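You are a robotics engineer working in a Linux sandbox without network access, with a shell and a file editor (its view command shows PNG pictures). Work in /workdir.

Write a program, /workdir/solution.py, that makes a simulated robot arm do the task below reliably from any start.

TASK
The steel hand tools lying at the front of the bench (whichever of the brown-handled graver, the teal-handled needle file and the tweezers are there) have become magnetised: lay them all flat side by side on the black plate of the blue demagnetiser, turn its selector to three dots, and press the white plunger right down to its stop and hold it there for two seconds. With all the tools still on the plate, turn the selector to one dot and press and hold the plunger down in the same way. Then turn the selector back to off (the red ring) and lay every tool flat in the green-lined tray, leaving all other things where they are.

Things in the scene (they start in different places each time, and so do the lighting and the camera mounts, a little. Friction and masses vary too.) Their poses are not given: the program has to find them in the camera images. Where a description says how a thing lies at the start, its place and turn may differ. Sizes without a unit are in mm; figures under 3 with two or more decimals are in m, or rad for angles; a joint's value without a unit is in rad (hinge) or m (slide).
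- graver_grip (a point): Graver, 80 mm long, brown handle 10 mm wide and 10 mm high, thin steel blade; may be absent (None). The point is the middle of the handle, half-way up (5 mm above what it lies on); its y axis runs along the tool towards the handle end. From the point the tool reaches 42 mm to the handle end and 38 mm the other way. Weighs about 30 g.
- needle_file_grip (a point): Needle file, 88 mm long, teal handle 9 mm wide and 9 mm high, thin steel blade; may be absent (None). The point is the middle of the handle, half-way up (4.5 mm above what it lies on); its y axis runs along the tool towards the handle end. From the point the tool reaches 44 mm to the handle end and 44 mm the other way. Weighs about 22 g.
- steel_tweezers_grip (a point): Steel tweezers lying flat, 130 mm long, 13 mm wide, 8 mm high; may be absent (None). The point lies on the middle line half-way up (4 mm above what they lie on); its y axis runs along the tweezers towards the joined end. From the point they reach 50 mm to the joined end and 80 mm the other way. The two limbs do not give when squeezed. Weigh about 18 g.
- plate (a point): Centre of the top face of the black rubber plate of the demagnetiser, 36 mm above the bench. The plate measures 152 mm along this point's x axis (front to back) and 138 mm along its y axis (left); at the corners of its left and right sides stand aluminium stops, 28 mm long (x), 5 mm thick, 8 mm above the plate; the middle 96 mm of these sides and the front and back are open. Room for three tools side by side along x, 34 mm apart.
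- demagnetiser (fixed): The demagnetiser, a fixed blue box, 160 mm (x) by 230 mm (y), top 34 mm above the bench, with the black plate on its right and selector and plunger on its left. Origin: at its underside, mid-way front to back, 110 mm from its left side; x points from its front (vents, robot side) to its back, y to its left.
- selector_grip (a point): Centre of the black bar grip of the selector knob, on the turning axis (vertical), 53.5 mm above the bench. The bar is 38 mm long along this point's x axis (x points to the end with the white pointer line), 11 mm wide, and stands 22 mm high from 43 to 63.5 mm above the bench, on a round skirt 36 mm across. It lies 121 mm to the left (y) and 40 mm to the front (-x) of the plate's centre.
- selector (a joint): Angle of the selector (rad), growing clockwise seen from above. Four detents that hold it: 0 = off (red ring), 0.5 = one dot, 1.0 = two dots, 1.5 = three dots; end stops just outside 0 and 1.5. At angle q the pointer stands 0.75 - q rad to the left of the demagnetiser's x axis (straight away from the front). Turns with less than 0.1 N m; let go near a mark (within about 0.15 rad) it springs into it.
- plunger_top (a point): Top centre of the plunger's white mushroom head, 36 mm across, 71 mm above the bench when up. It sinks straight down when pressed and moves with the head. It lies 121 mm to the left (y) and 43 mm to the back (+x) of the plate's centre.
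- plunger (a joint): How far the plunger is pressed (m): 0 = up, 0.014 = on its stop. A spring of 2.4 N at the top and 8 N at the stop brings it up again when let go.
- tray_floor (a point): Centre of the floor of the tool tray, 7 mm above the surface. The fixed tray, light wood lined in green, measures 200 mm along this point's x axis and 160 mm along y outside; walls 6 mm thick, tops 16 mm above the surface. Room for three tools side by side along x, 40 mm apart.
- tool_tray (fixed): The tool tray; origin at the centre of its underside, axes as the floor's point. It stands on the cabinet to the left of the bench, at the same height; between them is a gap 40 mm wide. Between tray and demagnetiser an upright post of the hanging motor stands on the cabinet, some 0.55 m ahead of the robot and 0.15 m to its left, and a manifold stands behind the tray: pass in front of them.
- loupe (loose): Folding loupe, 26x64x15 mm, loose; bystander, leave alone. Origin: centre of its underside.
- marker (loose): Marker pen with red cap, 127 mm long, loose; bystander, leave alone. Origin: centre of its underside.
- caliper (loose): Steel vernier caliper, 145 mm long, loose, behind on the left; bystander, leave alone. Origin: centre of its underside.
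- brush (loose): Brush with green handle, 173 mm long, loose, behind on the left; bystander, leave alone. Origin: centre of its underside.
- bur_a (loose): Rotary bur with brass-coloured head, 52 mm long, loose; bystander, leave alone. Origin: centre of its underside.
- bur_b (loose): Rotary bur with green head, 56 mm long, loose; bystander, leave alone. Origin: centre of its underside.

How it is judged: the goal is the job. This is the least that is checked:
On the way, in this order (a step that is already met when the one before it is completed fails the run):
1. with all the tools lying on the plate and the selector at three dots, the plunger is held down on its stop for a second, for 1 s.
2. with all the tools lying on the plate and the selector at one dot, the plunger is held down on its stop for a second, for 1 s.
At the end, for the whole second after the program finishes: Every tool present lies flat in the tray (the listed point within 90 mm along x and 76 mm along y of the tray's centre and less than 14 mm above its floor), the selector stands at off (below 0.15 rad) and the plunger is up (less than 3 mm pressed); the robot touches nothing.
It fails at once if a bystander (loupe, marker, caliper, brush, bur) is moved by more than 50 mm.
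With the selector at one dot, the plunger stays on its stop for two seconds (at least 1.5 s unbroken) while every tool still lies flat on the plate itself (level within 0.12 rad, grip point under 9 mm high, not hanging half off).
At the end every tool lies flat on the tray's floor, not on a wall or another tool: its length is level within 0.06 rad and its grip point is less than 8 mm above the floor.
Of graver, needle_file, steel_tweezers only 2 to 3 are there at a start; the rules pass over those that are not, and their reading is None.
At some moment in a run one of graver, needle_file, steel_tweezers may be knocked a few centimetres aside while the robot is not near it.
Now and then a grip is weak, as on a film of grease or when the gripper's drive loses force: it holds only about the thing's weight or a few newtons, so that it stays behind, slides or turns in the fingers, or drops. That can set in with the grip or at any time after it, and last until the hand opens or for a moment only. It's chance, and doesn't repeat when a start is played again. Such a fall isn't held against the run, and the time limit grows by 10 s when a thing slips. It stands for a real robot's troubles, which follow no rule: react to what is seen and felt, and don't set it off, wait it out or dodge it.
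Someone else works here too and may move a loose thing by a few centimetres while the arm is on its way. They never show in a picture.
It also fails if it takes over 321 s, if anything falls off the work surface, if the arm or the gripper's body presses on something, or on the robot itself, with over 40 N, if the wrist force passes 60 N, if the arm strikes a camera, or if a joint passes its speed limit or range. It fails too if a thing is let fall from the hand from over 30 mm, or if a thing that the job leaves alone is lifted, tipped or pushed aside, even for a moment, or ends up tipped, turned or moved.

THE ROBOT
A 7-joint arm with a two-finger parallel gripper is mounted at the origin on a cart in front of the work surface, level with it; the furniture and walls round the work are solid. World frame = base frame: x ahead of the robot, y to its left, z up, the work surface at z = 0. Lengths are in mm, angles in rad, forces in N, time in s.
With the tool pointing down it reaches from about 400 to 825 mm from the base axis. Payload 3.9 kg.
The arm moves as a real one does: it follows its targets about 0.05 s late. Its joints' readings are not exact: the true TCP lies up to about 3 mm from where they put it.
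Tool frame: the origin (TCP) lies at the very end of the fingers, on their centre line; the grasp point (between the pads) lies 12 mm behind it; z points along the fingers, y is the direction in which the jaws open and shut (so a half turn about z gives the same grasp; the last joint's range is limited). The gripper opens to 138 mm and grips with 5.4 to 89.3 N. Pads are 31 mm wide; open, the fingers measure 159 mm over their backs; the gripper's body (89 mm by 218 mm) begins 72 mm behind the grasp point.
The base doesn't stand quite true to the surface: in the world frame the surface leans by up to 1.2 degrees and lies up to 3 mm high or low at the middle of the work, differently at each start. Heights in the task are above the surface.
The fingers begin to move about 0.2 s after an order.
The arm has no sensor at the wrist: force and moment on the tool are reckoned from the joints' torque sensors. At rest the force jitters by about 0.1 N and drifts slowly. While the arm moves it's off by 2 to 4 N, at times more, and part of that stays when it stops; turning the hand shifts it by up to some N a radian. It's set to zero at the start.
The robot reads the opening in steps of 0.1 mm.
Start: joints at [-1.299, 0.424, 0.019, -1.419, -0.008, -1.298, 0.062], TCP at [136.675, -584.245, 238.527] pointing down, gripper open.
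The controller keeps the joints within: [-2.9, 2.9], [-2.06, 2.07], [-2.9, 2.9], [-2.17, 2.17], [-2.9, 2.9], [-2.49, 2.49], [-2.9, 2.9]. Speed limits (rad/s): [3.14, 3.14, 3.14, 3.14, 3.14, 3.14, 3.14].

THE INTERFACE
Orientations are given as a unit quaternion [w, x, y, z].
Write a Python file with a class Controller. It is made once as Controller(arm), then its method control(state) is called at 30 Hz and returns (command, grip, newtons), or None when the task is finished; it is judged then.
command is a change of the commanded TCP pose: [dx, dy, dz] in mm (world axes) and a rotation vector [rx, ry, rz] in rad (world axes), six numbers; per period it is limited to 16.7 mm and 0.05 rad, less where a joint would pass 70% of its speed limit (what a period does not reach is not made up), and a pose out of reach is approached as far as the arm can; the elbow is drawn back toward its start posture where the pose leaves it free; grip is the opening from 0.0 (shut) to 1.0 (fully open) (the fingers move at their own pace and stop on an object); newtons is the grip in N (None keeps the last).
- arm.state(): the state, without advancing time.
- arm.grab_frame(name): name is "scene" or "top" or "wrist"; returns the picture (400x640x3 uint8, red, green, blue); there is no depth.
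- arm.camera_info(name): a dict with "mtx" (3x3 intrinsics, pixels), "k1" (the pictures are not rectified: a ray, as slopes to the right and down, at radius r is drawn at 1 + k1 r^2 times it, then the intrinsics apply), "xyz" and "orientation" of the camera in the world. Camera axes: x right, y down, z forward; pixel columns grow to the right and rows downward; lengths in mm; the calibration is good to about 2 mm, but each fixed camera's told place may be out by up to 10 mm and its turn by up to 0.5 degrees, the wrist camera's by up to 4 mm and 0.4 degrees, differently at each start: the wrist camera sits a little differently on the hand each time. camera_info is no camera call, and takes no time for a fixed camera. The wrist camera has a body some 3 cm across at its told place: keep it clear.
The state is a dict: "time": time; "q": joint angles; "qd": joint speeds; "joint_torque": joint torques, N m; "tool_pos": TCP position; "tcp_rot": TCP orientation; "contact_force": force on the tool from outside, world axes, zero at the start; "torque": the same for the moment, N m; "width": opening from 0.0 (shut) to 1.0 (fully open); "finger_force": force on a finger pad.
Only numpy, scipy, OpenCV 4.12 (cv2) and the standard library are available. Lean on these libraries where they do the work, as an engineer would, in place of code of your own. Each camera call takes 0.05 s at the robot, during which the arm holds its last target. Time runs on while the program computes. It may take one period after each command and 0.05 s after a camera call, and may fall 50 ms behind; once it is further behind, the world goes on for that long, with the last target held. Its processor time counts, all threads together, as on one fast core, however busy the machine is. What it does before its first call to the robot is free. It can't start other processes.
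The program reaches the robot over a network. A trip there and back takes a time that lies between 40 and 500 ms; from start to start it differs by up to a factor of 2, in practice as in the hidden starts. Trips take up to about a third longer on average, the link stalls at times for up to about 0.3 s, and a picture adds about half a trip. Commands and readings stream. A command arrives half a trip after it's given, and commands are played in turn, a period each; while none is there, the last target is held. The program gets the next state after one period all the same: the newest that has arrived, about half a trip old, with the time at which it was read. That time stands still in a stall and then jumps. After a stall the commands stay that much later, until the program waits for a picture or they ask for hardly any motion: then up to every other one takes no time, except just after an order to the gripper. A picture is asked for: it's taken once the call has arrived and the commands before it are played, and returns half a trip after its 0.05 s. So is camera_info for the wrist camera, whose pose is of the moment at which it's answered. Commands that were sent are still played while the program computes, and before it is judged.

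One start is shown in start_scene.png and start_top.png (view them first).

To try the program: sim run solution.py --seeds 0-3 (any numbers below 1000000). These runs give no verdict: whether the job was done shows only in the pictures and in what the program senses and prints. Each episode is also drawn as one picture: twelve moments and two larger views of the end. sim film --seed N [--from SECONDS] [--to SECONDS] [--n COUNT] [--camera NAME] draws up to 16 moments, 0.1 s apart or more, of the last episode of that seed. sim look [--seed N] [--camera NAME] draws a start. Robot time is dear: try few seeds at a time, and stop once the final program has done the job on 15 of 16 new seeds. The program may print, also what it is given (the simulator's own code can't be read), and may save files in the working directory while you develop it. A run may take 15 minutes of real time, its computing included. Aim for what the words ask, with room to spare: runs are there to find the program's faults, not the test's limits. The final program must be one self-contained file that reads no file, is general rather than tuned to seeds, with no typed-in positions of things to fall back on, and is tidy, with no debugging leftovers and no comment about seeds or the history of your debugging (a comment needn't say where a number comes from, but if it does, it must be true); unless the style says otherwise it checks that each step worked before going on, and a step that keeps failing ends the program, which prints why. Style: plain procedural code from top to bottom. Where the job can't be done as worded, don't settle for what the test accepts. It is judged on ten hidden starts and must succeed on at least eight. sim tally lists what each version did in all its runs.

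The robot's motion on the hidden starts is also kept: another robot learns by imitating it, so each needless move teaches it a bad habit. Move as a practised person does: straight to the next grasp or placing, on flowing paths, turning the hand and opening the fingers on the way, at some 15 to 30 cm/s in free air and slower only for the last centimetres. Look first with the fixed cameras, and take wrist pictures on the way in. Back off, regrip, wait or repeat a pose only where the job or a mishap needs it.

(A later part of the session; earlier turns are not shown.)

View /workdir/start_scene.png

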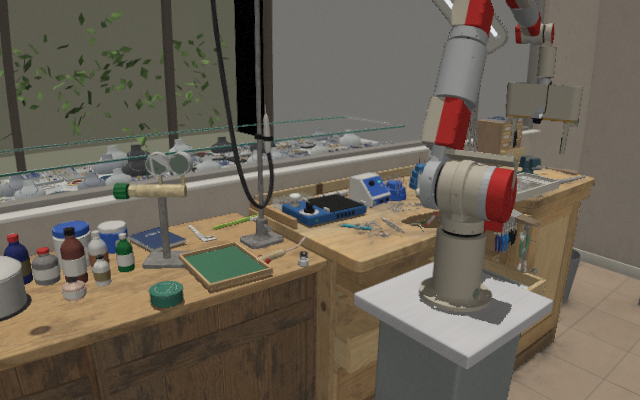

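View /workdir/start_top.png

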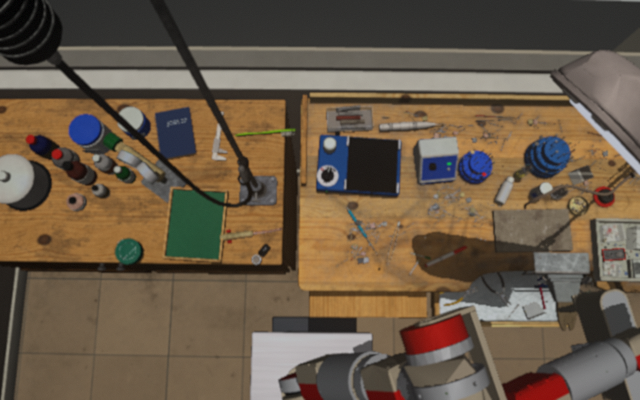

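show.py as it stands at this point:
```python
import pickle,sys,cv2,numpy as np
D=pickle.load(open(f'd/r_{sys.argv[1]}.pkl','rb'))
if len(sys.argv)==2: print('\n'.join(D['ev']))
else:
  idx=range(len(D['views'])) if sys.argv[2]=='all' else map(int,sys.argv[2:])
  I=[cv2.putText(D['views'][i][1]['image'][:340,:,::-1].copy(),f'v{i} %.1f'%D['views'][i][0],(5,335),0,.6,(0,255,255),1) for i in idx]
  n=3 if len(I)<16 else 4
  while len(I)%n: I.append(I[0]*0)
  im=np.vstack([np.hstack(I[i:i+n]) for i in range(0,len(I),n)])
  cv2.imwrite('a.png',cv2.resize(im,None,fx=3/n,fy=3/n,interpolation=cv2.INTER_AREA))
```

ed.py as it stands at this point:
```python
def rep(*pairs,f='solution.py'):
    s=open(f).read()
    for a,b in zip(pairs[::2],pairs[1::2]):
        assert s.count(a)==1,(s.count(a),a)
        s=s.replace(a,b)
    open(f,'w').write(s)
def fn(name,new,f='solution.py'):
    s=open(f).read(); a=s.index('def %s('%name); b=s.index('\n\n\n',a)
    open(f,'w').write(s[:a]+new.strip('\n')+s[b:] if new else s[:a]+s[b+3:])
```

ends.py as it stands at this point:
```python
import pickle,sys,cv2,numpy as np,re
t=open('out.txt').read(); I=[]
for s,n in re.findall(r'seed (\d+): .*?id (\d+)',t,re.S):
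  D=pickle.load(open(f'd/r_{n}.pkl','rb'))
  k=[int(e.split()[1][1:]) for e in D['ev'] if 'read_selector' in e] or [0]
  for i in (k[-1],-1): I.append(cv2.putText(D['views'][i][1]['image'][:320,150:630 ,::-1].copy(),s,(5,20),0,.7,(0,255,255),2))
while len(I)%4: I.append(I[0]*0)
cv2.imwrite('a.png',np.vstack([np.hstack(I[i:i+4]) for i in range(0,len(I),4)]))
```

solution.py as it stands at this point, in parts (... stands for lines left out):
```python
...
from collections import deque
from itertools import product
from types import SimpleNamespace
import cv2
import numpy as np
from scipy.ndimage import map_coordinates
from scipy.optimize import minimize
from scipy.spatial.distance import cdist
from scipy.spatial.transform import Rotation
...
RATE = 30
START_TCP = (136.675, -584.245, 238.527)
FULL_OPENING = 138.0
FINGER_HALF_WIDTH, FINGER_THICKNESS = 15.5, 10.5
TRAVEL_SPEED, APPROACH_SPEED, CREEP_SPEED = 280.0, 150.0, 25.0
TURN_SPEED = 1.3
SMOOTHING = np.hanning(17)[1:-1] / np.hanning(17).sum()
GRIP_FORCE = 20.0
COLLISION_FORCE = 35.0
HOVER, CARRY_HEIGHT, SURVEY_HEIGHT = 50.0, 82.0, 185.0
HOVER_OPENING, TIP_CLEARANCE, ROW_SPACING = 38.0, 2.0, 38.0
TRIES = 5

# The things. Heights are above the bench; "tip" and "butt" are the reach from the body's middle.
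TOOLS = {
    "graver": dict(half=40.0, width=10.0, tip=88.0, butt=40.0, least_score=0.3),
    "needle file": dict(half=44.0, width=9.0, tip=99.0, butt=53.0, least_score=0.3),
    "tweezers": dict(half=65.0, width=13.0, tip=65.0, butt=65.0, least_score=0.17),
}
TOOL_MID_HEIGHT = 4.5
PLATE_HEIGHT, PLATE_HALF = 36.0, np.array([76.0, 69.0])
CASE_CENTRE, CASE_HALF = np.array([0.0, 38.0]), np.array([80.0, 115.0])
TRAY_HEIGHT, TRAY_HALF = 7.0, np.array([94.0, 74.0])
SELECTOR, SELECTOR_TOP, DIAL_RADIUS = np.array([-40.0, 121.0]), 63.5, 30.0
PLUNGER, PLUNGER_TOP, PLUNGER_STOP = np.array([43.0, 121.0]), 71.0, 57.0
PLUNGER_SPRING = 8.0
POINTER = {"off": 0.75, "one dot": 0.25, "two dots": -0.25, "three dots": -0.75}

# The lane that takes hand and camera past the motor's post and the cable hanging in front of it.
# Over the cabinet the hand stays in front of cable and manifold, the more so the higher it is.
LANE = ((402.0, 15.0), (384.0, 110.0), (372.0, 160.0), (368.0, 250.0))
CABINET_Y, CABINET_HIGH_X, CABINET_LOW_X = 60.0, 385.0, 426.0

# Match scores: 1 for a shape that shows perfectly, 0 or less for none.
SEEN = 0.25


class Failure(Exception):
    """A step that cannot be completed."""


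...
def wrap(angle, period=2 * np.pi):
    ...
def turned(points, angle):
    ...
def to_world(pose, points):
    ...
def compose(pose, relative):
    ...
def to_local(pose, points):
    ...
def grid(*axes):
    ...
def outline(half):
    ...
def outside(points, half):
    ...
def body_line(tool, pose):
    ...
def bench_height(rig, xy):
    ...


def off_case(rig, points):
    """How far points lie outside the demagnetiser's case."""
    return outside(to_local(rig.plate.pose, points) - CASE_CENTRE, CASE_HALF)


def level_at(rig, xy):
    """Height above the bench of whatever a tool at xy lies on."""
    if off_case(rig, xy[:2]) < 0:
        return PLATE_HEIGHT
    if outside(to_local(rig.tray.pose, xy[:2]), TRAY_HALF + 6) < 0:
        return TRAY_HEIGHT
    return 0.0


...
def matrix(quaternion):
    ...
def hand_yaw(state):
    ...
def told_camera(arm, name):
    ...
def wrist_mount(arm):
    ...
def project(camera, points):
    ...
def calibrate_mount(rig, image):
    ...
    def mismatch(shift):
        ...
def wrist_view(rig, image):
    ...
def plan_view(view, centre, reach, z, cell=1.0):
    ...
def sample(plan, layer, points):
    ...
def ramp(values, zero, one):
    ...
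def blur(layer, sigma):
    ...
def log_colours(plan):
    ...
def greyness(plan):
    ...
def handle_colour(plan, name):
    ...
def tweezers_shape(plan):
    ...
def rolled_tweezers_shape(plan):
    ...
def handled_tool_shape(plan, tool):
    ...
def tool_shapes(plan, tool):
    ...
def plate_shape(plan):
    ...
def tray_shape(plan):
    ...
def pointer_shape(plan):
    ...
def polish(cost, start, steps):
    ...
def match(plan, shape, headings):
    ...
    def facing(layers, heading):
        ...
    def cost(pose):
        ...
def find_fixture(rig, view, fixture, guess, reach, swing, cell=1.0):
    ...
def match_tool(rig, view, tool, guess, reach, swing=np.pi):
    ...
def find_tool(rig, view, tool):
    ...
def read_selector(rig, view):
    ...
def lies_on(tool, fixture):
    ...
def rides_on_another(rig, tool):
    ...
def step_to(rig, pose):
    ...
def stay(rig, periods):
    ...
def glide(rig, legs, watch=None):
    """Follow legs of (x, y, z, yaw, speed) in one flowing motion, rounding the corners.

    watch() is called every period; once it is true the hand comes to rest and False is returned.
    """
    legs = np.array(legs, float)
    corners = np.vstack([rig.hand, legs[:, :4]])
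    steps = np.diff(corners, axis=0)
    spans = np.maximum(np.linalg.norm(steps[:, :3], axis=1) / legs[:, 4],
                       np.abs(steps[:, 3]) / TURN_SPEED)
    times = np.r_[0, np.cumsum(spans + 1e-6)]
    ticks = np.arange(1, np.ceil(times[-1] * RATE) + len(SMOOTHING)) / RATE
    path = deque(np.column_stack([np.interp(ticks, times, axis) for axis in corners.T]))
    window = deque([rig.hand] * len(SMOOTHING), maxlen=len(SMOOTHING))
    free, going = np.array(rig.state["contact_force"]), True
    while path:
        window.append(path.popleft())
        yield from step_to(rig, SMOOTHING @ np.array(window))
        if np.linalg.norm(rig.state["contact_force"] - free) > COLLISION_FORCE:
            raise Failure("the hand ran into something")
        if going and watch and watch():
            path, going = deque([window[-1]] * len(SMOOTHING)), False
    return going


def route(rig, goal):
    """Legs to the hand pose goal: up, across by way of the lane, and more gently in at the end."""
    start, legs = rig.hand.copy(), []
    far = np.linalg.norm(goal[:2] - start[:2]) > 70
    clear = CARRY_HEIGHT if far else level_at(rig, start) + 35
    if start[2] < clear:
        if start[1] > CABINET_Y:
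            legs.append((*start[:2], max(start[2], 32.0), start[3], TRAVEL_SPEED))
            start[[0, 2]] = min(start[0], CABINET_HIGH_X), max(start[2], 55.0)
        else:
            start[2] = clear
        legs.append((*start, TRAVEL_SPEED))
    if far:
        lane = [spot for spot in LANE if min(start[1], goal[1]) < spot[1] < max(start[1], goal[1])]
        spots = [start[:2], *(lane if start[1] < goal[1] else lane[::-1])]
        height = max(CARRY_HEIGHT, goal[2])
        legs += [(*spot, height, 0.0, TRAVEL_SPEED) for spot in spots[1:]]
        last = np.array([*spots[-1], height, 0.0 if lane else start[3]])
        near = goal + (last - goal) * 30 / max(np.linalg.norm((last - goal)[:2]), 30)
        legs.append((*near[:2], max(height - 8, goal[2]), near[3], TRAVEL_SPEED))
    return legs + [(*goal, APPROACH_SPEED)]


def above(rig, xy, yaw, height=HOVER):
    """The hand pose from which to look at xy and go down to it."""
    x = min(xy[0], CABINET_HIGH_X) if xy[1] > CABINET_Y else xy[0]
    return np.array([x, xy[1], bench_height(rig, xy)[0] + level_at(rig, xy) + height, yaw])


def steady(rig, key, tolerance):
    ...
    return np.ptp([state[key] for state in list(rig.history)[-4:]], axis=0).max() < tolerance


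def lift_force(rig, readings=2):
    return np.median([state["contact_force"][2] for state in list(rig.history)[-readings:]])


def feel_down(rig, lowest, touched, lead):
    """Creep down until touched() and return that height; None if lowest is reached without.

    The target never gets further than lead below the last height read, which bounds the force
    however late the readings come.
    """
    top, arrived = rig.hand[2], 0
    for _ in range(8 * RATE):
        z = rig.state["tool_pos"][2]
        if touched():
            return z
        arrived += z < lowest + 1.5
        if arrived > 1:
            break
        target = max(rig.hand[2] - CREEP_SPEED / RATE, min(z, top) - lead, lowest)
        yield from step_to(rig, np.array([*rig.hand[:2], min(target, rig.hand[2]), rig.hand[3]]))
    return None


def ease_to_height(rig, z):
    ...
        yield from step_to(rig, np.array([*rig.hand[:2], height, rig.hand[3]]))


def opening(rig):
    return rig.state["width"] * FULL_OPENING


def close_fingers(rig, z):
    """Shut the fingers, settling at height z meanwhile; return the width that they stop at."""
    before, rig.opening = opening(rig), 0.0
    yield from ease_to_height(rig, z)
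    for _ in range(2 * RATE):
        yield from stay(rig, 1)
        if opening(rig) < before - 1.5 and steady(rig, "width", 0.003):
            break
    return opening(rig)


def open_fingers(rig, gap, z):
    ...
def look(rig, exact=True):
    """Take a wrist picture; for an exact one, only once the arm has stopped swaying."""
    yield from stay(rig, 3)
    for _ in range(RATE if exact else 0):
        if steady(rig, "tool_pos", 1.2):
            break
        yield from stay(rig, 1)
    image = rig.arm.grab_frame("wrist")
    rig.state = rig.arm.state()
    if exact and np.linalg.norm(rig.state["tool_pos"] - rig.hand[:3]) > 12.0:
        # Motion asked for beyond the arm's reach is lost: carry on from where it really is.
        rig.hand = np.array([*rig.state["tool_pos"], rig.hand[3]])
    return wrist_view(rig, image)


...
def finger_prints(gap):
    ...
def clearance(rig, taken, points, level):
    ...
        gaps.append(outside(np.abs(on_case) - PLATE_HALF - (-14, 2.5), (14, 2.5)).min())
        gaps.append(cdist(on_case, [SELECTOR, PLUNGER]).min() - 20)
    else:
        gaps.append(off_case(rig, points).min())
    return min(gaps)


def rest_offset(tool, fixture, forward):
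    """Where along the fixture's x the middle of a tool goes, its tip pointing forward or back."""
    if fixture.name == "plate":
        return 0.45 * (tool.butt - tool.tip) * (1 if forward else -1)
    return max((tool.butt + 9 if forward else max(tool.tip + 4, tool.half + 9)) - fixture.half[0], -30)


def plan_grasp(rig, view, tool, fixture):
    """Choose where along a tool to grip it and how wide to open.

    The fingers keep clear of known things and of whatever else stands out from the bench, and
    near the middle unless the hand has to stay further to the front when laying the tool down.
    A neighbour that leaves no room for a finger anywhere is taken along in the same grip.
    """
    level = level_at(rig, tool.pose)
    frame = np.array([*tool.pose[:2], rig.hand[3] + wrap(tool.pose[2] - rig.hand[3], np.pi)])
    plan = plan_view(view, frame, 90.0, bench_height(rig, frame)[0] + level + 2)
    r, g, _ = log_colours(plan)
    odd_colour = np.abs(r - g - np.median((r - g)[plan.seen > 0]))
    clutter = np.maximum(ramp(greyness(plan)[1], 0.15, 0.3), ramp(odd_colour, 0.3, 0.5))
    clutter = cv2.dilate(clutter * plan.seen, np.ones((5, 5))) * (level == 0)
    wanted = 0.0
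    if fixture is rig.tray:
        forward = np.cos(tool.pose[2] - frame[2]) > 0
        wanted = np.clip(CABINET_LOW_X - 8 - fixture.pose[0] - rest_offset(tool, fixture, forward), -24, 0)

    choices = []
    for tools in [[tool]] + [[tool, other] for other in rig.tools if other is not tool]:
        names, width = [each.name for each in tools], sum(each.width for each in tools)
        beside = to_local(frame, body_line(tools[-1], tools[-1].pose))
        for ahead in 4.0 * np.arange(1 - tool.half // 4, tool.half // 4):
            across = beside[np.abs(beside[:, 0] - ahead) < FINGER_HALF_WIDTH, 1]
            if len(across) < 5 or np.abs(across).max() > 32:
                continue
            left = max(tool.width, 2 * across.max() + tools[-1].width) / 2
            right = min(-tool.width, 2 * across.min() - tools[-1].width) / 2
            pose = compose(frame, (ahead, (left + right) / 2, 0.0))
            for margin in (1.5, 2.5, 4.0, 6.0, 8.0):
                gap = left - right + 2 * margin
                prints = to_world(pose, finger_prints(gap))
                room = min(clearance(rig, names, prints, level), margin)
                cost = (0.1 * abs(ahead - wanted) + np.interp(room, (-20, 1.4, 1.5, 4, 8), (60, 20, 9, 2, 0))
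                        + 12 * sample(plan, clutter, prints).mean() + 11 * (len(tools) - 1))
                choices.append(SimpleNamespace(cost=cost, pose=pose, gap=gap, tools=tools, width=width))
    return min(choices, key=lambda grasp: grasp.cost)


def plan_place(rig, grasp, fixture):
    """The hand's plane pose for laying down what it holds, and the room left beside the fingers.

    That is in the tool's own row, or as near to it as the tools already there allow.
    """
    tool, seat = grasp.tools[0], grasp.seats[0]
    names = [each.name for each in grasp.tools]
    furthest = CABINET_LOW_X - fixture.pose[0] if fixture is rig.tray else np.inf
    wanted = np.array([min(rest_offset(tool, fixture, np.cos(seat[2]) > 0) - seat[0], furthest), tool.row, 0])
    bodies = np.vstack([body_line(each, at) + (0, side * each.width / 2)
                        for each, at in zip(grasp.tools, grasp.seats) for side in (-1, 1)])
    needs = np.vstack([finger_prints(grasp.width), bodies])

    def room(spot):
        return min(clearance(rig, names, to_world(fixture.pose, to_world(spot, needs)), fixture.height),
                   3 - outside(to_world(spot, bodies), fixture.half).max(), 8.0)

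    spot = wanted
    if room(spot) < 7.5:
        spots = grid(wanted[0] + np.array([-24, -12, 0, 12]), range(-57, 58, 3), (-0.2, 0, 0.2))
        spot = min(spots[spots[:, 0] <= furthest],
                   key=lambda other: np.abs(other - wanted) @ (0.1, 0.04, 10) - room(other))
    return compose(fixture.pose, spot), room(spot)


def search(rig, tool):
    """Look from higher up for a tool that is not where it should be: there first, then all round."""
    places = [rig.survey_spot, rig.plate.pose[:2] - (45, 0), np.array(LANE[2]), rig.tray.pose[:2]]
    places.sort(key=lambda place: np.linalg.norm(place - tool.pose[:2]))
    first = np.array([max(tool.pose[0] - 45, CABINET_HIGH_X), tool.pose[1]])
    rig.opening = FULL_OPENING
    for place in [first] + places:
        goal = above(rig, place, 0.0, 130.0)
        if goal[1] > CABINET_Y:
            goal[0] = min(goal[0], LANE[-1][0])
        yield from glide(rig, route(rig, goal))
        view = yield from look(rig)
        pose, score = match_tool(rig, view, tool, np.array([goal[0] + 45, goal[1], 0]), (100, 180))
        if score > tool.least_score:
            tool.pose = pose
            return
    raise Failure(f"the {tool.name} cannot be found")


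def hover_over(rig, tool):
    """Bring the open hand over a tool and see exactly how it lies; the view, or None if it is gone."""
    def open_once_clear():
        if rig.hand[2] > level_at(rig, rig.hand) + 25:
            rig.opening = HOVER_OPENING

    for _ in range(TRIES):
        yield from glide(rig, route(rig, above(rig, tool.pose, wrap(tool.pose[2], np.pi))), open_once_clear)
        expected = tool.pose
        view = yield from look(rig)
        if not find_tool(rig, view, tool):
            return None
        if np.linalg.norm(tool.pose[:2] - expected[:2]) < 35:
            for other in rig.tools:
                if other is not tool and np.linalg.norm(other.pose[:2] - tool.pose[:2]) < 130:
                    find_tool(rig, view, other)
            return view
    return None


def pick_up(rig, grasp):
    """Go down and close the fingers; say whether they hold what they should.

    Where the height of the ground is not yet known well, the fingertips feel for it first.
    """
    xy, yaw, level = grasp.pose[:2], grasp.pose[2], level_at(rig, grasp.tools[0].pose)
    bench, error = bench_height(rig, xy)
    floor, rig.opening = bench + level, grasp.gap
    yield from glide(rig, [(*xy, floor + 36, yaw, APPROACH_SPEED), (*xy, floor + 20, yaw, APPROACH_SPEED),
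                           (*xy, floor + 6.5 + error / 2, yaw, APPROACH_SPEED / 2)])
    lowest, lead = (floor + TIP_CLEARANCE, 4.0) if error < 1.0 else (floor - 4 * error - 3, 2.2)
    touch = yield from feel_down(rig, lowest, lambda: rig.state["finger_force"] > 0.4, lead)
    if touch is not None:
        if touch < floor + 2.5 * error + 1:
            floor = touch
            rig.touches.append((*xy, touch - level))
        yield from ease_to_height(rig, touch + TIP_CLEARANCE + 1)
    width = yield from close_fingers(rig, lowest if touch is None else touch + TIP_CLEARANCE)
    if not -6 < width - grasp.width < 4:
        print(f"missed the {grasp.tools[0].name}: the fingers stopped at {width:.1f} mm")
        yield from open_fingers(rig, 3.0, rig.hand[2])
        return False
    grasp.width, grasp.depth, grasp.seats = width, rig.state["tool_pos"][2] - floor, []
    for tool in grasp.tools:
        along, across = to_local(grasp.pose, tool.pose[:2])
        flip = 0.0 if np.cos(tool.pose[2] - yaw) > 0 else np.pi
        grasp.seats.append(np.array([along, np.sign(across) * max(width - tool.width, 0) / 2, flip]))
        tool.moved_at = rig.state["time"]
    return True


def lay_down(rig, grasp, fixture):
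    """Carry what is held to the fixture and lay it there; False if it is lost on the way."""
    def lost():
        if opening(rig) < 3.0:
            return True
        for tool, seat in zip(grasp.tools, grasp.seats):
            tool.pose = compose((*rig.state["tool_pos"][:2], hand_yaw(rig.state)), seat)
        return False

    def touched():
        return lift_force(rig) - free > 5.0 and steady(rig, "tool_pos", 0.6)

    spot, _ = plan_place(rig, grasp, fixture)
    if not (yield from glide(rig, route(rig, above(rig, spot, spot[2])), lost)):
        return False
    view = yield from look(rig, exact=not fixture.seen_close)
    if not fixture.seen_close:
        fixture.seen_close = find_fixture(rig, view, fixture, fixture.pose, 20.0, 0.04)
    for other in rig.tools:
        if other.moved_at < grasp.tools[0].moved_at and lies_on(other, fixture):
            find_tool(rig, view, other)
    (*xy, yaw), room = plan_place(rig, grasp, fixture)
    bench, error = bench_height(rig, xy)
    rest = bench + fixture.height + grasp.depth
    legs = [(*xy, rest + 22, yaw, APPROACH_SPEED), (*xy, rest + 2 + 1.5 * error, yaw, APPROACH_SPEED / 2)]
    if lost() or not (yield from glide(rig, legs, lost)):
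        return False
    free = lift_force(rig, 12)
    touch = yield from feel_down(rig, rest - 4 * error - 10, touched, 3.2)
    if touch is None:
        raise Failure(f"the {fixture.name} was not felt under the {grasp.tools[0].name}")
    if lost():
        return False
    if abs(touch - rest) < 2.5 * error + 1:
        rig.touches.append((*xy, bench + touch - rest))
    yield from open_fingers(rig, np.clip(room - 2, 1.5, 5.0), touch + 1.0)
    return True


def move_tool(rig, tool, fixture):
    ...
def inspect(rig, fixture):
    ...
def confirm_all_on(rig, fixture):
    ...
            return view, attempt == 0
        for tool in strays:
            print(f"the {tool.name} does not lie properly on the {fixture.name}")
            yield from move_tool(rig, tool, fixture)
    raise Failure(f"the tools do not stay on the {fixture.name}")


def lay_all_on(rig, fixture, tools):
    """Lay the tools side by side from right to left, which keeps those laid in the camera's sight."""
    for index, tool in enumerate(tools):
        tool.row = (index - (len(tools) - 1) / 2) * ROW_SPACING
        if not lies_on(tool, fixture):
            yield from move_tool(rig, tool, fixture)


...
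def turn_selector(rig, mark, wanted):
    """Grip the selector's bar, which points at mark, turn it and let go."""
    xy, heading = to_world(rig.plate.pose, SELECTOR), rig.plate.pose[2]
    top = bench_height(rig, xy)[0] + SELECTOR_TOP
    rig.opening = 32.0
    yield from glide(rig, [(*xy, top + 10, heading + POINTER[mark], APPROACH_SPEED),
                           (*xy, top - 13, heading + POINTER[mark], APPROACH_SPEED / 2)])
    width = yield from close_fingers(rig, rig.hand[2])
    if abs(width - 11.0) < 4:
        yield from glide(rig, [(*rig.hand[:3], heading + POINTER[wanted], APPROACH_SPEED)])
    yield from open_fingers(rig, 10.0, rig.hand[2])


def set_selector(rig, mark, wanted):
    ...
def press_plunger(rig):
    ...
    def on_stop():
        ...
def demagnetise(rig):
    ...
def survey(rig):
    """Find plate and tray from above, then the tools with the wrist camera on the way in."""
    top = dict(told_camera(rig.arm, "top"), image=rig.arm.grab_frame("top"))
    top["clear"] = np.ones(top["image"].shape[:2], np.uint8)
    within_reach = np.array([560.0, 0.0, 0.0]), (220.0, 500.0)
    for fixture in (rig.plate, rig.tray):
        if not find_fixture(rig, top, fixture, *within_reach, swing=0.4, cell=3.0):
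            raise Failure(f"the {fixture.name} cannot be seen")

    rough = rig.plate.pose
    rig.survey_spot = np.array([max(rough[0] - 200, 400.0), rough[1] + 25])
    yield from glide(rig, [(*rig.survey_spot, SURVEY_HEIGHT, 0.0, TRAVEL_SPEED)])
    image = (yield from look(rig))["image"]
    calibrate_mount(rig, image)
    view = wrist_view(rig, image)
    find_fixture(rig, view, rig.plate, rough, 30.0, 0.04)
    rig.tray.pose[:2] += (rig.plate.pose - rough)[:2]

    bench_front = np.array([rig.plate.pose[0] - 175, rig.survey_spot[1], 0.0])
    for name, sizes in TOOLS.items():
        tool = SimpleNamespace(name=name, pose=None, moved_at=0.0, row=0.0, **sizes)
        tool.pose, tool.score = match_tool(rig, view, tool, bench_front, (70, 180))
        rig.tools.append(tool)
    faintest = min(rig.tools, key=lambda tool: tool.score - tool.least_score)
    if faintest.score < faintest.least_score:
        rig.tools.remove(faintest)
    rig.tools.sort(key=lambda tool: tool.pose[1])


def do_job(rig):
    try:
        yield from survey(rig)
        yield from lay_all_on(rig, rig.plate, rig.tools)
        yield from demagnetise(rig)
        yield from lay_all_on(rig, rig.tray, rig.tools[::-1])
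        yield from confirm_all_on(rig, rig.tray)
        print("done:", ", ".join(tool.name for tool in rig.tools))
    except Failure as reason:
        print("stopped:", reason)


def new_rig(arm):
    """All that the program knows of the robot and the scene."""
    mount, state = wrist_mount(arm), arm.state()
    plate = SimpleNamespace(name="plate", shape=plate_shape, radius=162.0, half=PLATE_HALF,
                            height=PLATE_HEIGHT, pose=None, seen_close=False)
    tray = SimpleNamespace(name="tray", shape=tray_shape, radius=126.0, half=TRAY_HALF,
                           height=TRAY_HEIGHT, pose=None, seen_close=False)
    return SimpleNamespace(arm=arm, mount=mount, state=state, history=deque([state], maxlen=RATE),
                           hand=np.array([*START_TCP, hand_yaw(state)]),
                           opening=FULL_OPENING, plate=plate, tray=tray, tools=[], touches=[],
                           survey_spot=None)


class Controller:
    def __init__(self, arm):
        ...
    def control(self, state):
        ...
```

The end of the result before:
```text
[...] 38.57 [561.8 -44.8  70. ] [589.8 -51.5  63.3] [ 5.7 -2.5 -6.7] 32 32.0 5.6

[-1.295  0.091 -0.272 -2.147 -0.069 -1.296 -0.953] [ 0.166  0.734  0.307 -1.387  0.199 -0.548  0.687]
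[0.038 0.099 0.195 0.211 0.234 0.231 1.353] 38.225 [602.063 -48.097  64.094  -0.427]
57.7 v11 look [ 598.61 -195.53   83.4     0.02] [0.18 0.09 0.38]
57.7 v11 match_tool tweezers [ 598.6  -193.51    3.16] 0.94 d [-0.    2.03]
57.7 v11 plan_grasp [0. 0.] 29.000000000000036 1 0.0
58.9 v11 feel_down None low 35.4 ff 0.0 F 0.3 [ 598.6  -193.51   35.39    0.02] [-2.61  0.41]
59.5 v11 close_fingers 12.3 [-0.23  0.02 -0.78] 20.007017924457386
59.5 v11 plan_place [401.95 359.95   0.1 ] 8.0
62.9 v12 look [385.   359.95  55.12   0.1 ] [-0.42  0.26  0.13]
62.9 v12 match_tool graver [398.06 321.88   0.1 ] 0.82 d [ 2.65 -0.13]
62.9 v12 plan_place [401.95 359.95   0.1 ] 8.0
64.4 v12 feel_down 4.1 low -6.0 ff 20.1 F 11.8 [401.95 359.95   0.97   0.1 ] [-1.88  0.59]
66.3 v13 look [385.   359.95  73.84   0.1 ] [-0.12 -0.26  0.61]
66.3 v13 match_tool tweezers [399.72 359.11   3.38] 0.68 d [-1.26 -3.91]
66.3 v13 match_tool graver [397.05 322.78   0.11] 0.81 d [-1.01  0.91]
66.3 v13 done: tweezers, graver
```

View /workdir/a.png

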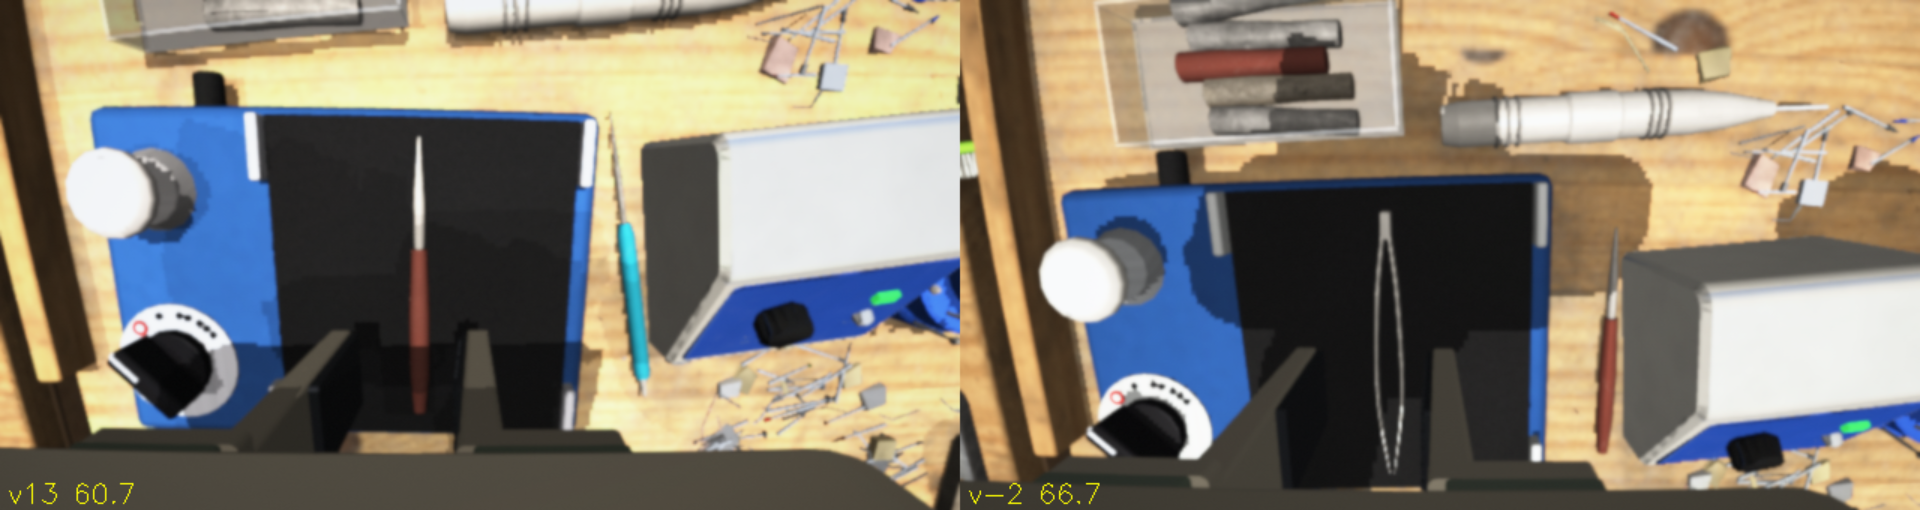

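```bash
cd /workdir; for n in 226153 276902; do python3 show.py $n | awk '$1>54' | grep -E "match_tool|plan_grasp|close" | head -12; done; python3 - <<'E'
import pickle,solution as S,numpy as np,cv2
rows=[]
for n in (226153,276902,232780,232907):
  D=pickle.load(open(f'd/r_{n}.pkl','rb')); I=[]
  for k,z in ((0,0),(2,-1),(2,87)):
    p=S.plan_view(D['views'][k][1],(620,-340),(100,110.),z,.5); im=p.rgb[::-1,::-1,::-1].astype(np.uint8).copy()
    for x in (560,620,680): cv2.line(im,(0,(720-x)*2),(440,(720-x)*2),(0,0,255))
    for y in (-290,-390): cv2.line(im,((-230-y)*2,0),((-230-y)*2,400),(0,0,255))
    I.append(im)
  rows.append(np.vstack(I))
cv2.imwrite('a.png',np.hstack(rows))
E
```

View /workdir/a.png

```text
54.1 v11 close_fingers 9.0 [ 0.58 -0.09 -0.41] 19.99567598104477
62.7 v13 match_tool graver [ 577.37 -168.56   -0.08] 0.98 d [0.25 2.56]
62.7 v13 match_tool tweezers [ 519.31 -201.59    6.48] 0.01 d [-62.59   5.71]
62.7 v13 match_tool tweezers [ 552.65 -237.81    5.59] 0.56 d [-29.26 -30.51]
62.7 v13 plan_grasp [0. 0.] 26.00000000000003 1 0.0
64.9 v13 close_fingers 9.5 [-0.27  0.04 -0.94] 19.998118579387665
67.9 v14 match_tool needle file [431.05 291.33   3.08] 0.97 d [ 1.85 -1.61]
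72.9 v15 match_tool tweezers [ 554.83 -238.92    5.57] 0.81 d [ 2.18 -1.11]
72.9 v15 plan_grasp [-12.  -0.] 29.000000000000025 1 1.4
74.7 v15 close_fingers 12.5 [-0.54  0.16 -2.31] 20.056243019998874
78.1 v16 match_tool graver [391.39 328.32  -0.06] 0.86 d [ 3.18 -5.83]
78.1 v16 match_tool needle file [432.01 289.24   3.08] 0.97 d [ 0.96 -2.08]
54.6 v11 close_fingers 12.2 [ 0.25 -0.06 -0.26] 19.995745742817235
62.5 v13 match_tool graver [ 616.92 -200.7     0.08] 0.4 d [ 29.7  -24.91]
62.5 v13 match_tool graver [ 638.94 -199.2     0.07] 0.86 d [ 51.73 -23.42]
63.8 v14 match_tool graver [ 637.88 -198.84    0.06] 0.93 d [-1.06  0.36]
63.8 v14 match_tool needle file [ 636.69 -208.58    3.19] 0.78 d [ 0.95 -0.35]
63.8 v14 plan_grasp [-0.    4.72] 35.449609410317734 2 11.1
65.5 v14 close_fingers 18.7 [-0.17 -0.02 -0.6 ] 19.999230802059174
68.9 v15 match_tool tweezers [403.15 292.65   0.07] 0.97 d [ 1.81 -1.14]
71.7 v16 match_tool needle file [391.58 326.     3.17] 0.71 d [1.96 0.75]
71.7 v16 match_tool graver [393.   334.7    0.04] 0.83 d [2.02 0.22]
71.7 v16 match_tool tweezers [402.04 293.69   0.07] 0.97 d [-1.11  1.04]
```

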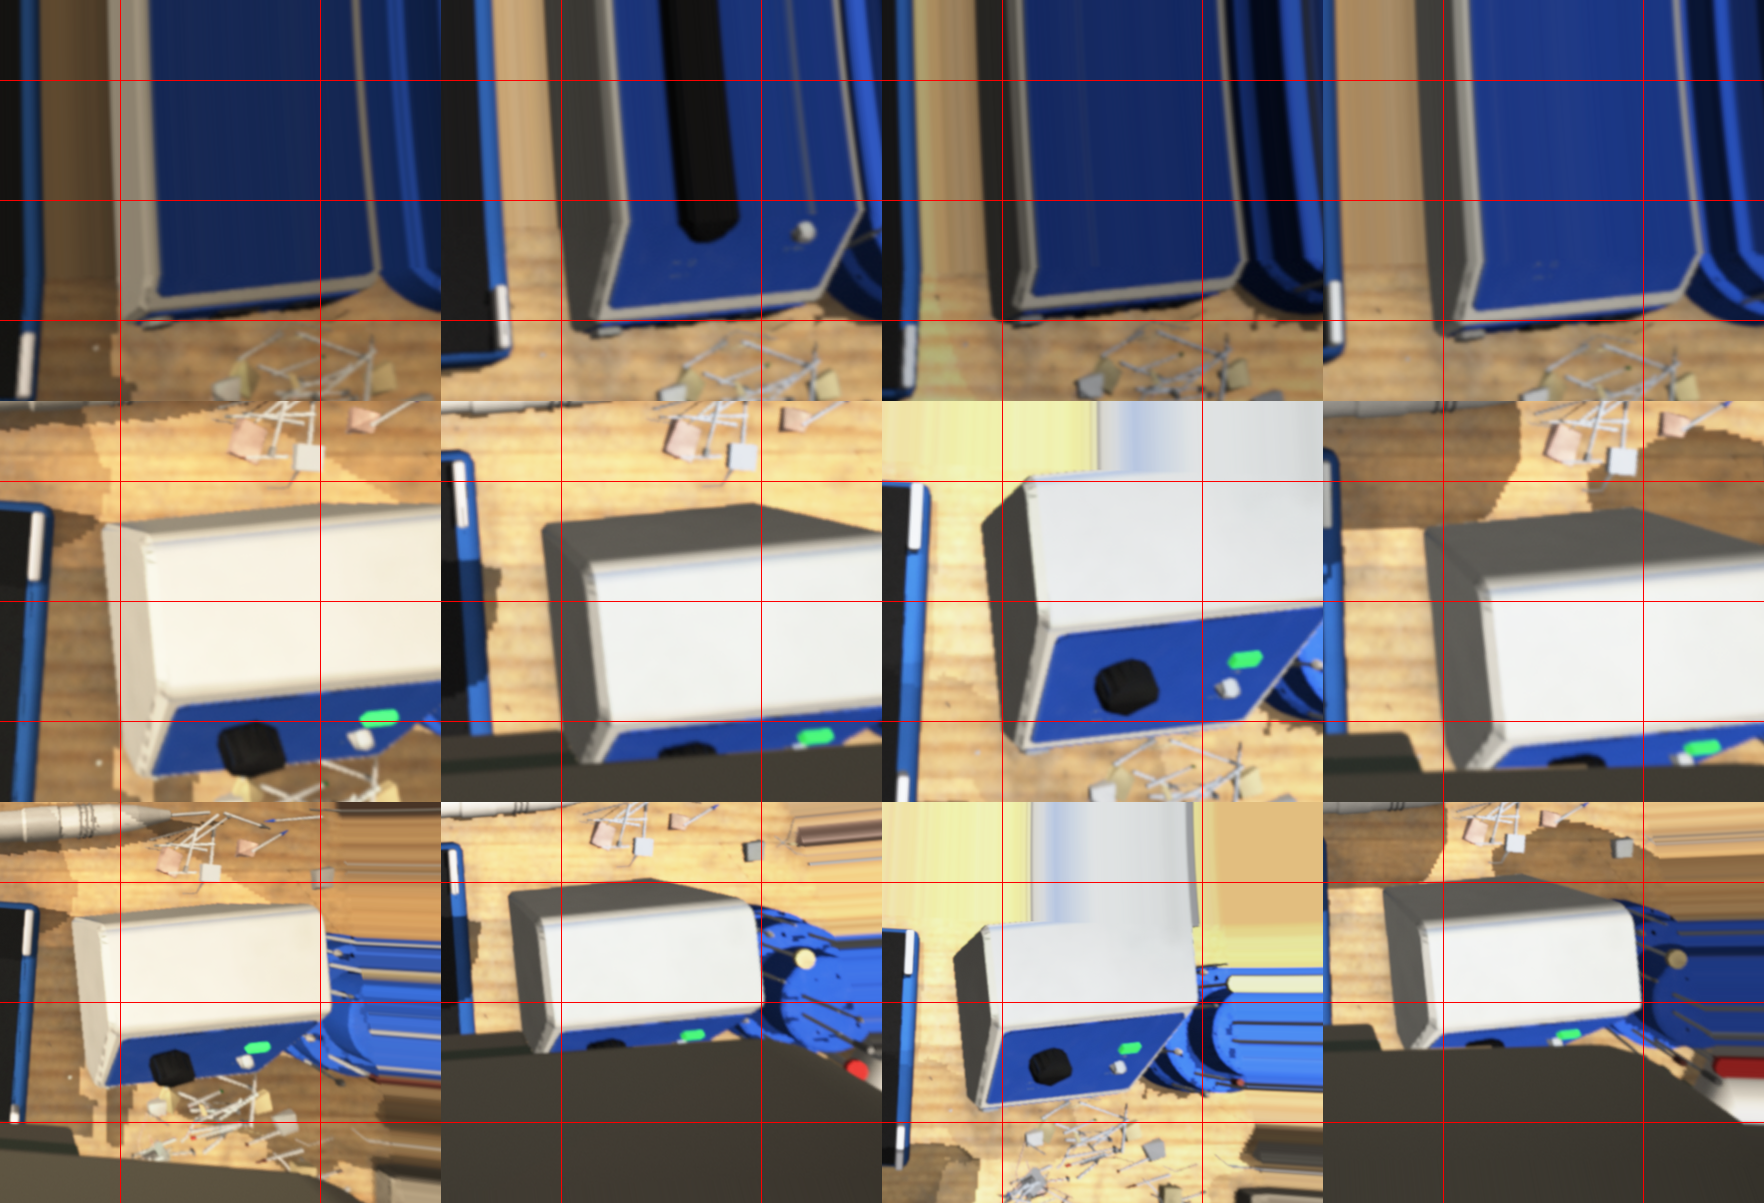

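```bash
cd /workdir; python3 - <<'E'
from ed import rep,fn
rep('''
# Match scores''','''# The hand also keeps out of the control box that stands to the right of the demagnetiser.
BOX_POSE, BOX_HALF, BOX_CLEAR_HEIGHT = np.array([613.0, -338.0, 0.1]), np.array([53.0, 54.0]), 104.0

# Match scores''',
'''def level_at(rig, xy):''','''def off_box(points):
    return outside(to_local(BOX_POSE, points), BOX_HALF)


def safe_height(rig, xy):
    """The least height at which the open hand can wait or turn at xy."""
    if off_box(xy[:2]) < 42:
        return BOX_CLEAR_HEIGHT
    near_knobs = cdist([to_local(rig.plate.pose, xy[:2])], [SELECTOR, PLUNGER]).min() < 70
    return CARRY_HEIGHT if near_knobs else level_at(rig, xy) + 42


def level_at(rig, xy):''',
'clear = CARRY_HEIGHT if far else level_at(rig, start) + 35','clear = max(CARRY_HEIGHT if far else safe_height(rig, goal), safe_height(rig, start))',
'height = max(CARRY_HEIGHT, goal[2])','height = max(clear, goal[2])',
'''    return np.array([x, xy[1], bench_height(rig, xy)[0] + level_at(rig, xy) + height, yaw])''',
'''    z = bench_height(rig, xy)[0] + level_at(rig, xy) + height
    return np.array([x, xy[1], max(z, safe_height(rig, xy)), yaw])''',
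'''    free, going = np.array(rig.state["contact_force"]), True''','''    going = True''',
'["contact_force"] - free)','["contact_force"] - rig.free_force)',
'''    rig.state = rig.arm.state()
''','''    rig.state = rig.arm.state()
    rig.free_force = np.array(rig.state["contact_force"])
''','survey_spot=None','free_force=np.zeros(3), survey_spot=None','COLLISION_FORCE = 35.0','COLLISION_FORCE = 45.0',
'0.45 * (tool.butt - tool.tip)','-0.17 * tool.tip * (tool.tip > tool.half)',
'''    wanted = np.array([min(rest_offset(tool, fixture, np.cos(seat[2]) > 0) - seat[0], furthest), tool.row, 0])
''','''    x = max(rest_offset(tool, fixture, np.cos(seat[2]) > 0) - seat[0] for tool, seat in held)
    wanted = np.array([min(x, furthest), grasp.tools[0].row, 0.0])
''','''    tool, seat = grasp.tools[0], grasp.seats[0]
    names = [each.name for each in grasp.tools]
''','''    held, names = list(zip(grasp.tools, grasp.seats)), [tool.name for tool in grasp.tools]
''','''body_line(each, at) + (0, side * each.width / 2)
                        for each, at in zip(grasp.tools, grasp.seats) for''','''body_line(tool, seat) + (0, side * tool.width / 2)
                        for tool, seat in held for''',
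'''        return min(clearance(rig, names, to_world(fixture.pose, to_world(spot, needs)), fixture.height),
                   3 - outside(to_world(spot, bodies), fixture.half).max(), 8.0)
''','''        return clearance(rig, names, to_world(compose(fixture.pose, spot), needs), fixture.height)

    def cost(spot):
        inside = 3 - outside(to_world(spot, bodies), fixture.half).max()
        return np.abs(spot - wanted) @ (0.1, 0.04, 10) + max(8 - min(room(spot), inside), 0)
''','if room(spot) < 7.5:','if cost(spot) > 0.5:',
'''furthest],
                   key=lambda other: np.abs(other - wanted) @ (0.1, 0.04, 10) - room(other))''','furthest], key=cost)',
'np.clip(room - 2, 1.5, 5.0)','np.clip(0.6 * room, 1.5, 8.0)',
'''    yield from glide(rig, [(*xy, floor + 36, yaw, APPROACH_SPEED), (*xy, floor + 20, yaw, APPROACH_SPEED),
                           (*xy, floor + 6.5 + error / 2, yaw, APPROACH_SPEED / 2)])
''','''    speed = APPROACH_SPEED if grasp.room > 5 else APPROACH_SPEED / 3
    yield from glide(rig, [(*xy, max(rig.hand[2] - 10, safe_height(rig, xy) - 6), yaw, APPROACH_SPEED),
                           (*xy, floor + 20, yaw, speed), (*xy, floor + 6.5 + error / 2, yaw, speed / 2)])
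''','lambda: rig.state["finger_force"] > 0.4, lead','touched, lead',
'''feel for it first.
    """
''','''feel for it first.
    """
    def touched():
        return rig.state["finger_force"] > 0.4 or lift_force(rig) > rig.free_force[2] + 12

''',
'''choices.append(SimpleNamespace(cost=cost, pose=pose, gap=gap, tools=tools, width=width))''','''choices.append(SimpleNamespace(cost=cost, pose=pose, gap=gap, room=room,
                                               tools=tools, width=width))''',
'''    rig.opening = 32.0
    yield from glide(rig, [(*xy, top + 10, heading + POINTER[mark], APPROACH_SPEED),
                           (*xy, top - 13, heading + POINTER[mark], APPROACH_SPEED / 2)])
''','''    clear, yaw = top + PLUNGER_TOP - SELECTOR_TOP + 20, heading + POINTER[mark]
    legs = [(*rig.hand[:2], max(clear, rig.hand[2]), rig.hand[3], APPROACH_SPEED * 0.7),
            (*xy, top + 20, yaw, APPROACH_SPEED * 1.3), (*xy, top - 13, yaw, APPROACH_SPEED * 0.6)]
    yield from glide(rig, legs, open_above(rig, clear - 10))
''',
'''    def open_once_clear():
        if rig.hand[2] > level_at(rig, rig.hand) + 25:
            rig.opening = HOVER_OPENING

''','',
'''        yield from glide(rig, route(rig, above(rig, tool.pose, wrap(tool.pose[2], np.pi))), open_once_clear)
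''','''        legs = route(rig, above(rig, tool.pose, wrap(tool.pose[2], np.pi)))
        yield from glide(rig, legs, open_above(rig, safe_height(rig, rig.hand) - 12))
''',
'def close_fingers(','''def open_above(rig, height):
    """A watch for glide that opens the fingers as soon as they are clear."""
    def watch():
        if rig.hand[2] > height:
            rig.opening = HOVER_OPENING
    return watch


def close_fingers(''',
'''    rig.opening = FULL_OPENING
    for place in''','''    for place in''',
'''        yield from glide(rig, route(rig, goal))
''','''        opener = open_above(rig, safe_height(rig, rig.hand), FULL_OPENING)
        yield from glide(rig, route(rig, goal), opener)
''','def open_above(rig, height):','def open_above(rig, height, gap=HOVER_OPENING):','''            rig.opening = HOVER_OPENING
    return watch''','''            rig.opening = gap
    return watch''',
'''    rig.tools.sort(key=lambda tool: tool.pose[1])''','''    rig.tools.sort(key=lambda tool: (tool.name != "tweezers", -tool.pose[1]))''',
'''        yield from lay_all_on(rig, rig.plate, rig.tools)
''','''        # A knock can push a tool off the plate's right side: that row is filled last, emptied first.
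        rows = ROW_SPACING * ((len(rig.tools) - 1) / 2 - np.arange(len(rig.tools)))
        yield from lay_all_on(rig, rig.plate, rig.tools, rows)
''','rig.tray, rig.tools[::-1])','rig.tray, rig.tools[::-1], rows[::-1])')
fn('lay_all_on','''
def lay_all_on(rig, fixture, tools, rows):
    """Lay the tools side by side, each in its row, given as a distance left of the middle."""
    for tool, row in zip(tools, rows):
        tool.row = row
        if not lies_on(tool, fixture):
            yield from move_tool(rig, tool, fixture)
''')
fn('rest_offset','''
def rest_offset(tool, fixture, forward):
    """Where along the fixture's x the middle of a tool goes, its tip pointing forward or back.

    On the plate it is set back to make room for the blade; in the tray it goes near the front.
    """
    if fixture.name == "plate":
        return (tool.tip - tool.half) / (-3 if forward else 3)
    behind = tool.butt + 9 if forward else max(tool.tip + 4, tool.half + 9)
    return max(behind - fixture.half[0], -30.0)
''')
E
cat solution.py hooks.py > dev.py; sim run dev.py --seeds 24-31 | grep -v drawn | tee out.txt; python3 ends.py
```

View /workdir/a.png

```text
seed 24: ran (87.16 s, 2.28 s of it while the program computed)
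  peaks (forces smoothed over 0.04 s; joint_speed as a share of its limit): {'wrist_N': 24.45, 'joint_speed': 0.49}; upsets: ['graver was moved 35 mm at 1.8 s', 'needle_file knocked at 64.5 s']
  printed:
    17.3 the graver slipped from the fingers
    85.5 done: tweezers, graver, needle file
    id 232780
seed 25: ran (70.71 s, 2.09 s of it while the program computed)
  peaks (forces smoothed over 0.04 s; joint_speed as a share of its limit): {'wrist_N': 22.29, 'joint_speed': 0.53}
  printed:
    69.2 done: tweezers, graver
    id 254820
seed 26: ran (86.46 s, 3.6 s of it while the program computed)
  peaks (forces smoothed over 0.04 s; joint_speed as a share of its limit): {'wrist_N': 24.86, 'joint_speed': 0.4}; upsets: ['graver knocked at 64.1 s']
  printed:
    85.0 done: tweezers, needle file, graver
    id 232907
seed 27: ran (84.99 s, 3.43 s of it while the program computed)
  peaks (forces smoothed over 0.04 s; joint_speed as a share of its limit): {'wrist_N': 18.35, 'joint_speed': 0.37}; upsets: ['graver was moved 32 mm at 2.2 s']
  printed:
    83.5 done: tweezers, graver, needle file
    id 225363
seed 28: ran (84.81 s, 4.08 s of it while the program computed)
  peaks (forces smoothed over 0.04 s; joint_speed as a share of its limit): {'wrist_N': 19.19, 'joint_speed': 0.38}; upsets: ['needle_file knocked at 57.0 s']
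  printed:
    83.1 done: tweezers, needle file, graver
    id 207592
seed 29: ran (66.08 s, 2.22 s of it while the program computed)
  peaks (forces smoothed over 0.04 s; joint_speed as a share of its limit): {'wrist_N': 23.2, 'joint_speed': 0.37}; upsets: ['graver knocked at 54.7 s']
  printed:
    64.6 done: tweezers, graver
    id 253531
seed 30: ran (83.72 s, 1.68 s of it while the program computed)
  peaks (forces smoothed over 0.04 s; joint_speed as a share of its limit): {'wrist_N': 22.26, 'joint_speed': 0.44}
  printed:
    82.3 done: tweezers, graver, needle file
    id 197168
seed 31: ran (68.83 s, 2.67 s of it while the program computed)
  peaks (forces smoothed over 0.04 s; joint_speed as a share of its limit): {'wrist_N': 18.07, 'joint_speed': 0.5}; upsets: ['graver was moved 18 mm at 2.4 s', 'steel_tweezers knocked at 49.9 s']
  printed:
    67.4 done: tweezers, graver
    id 198487
8 run
```

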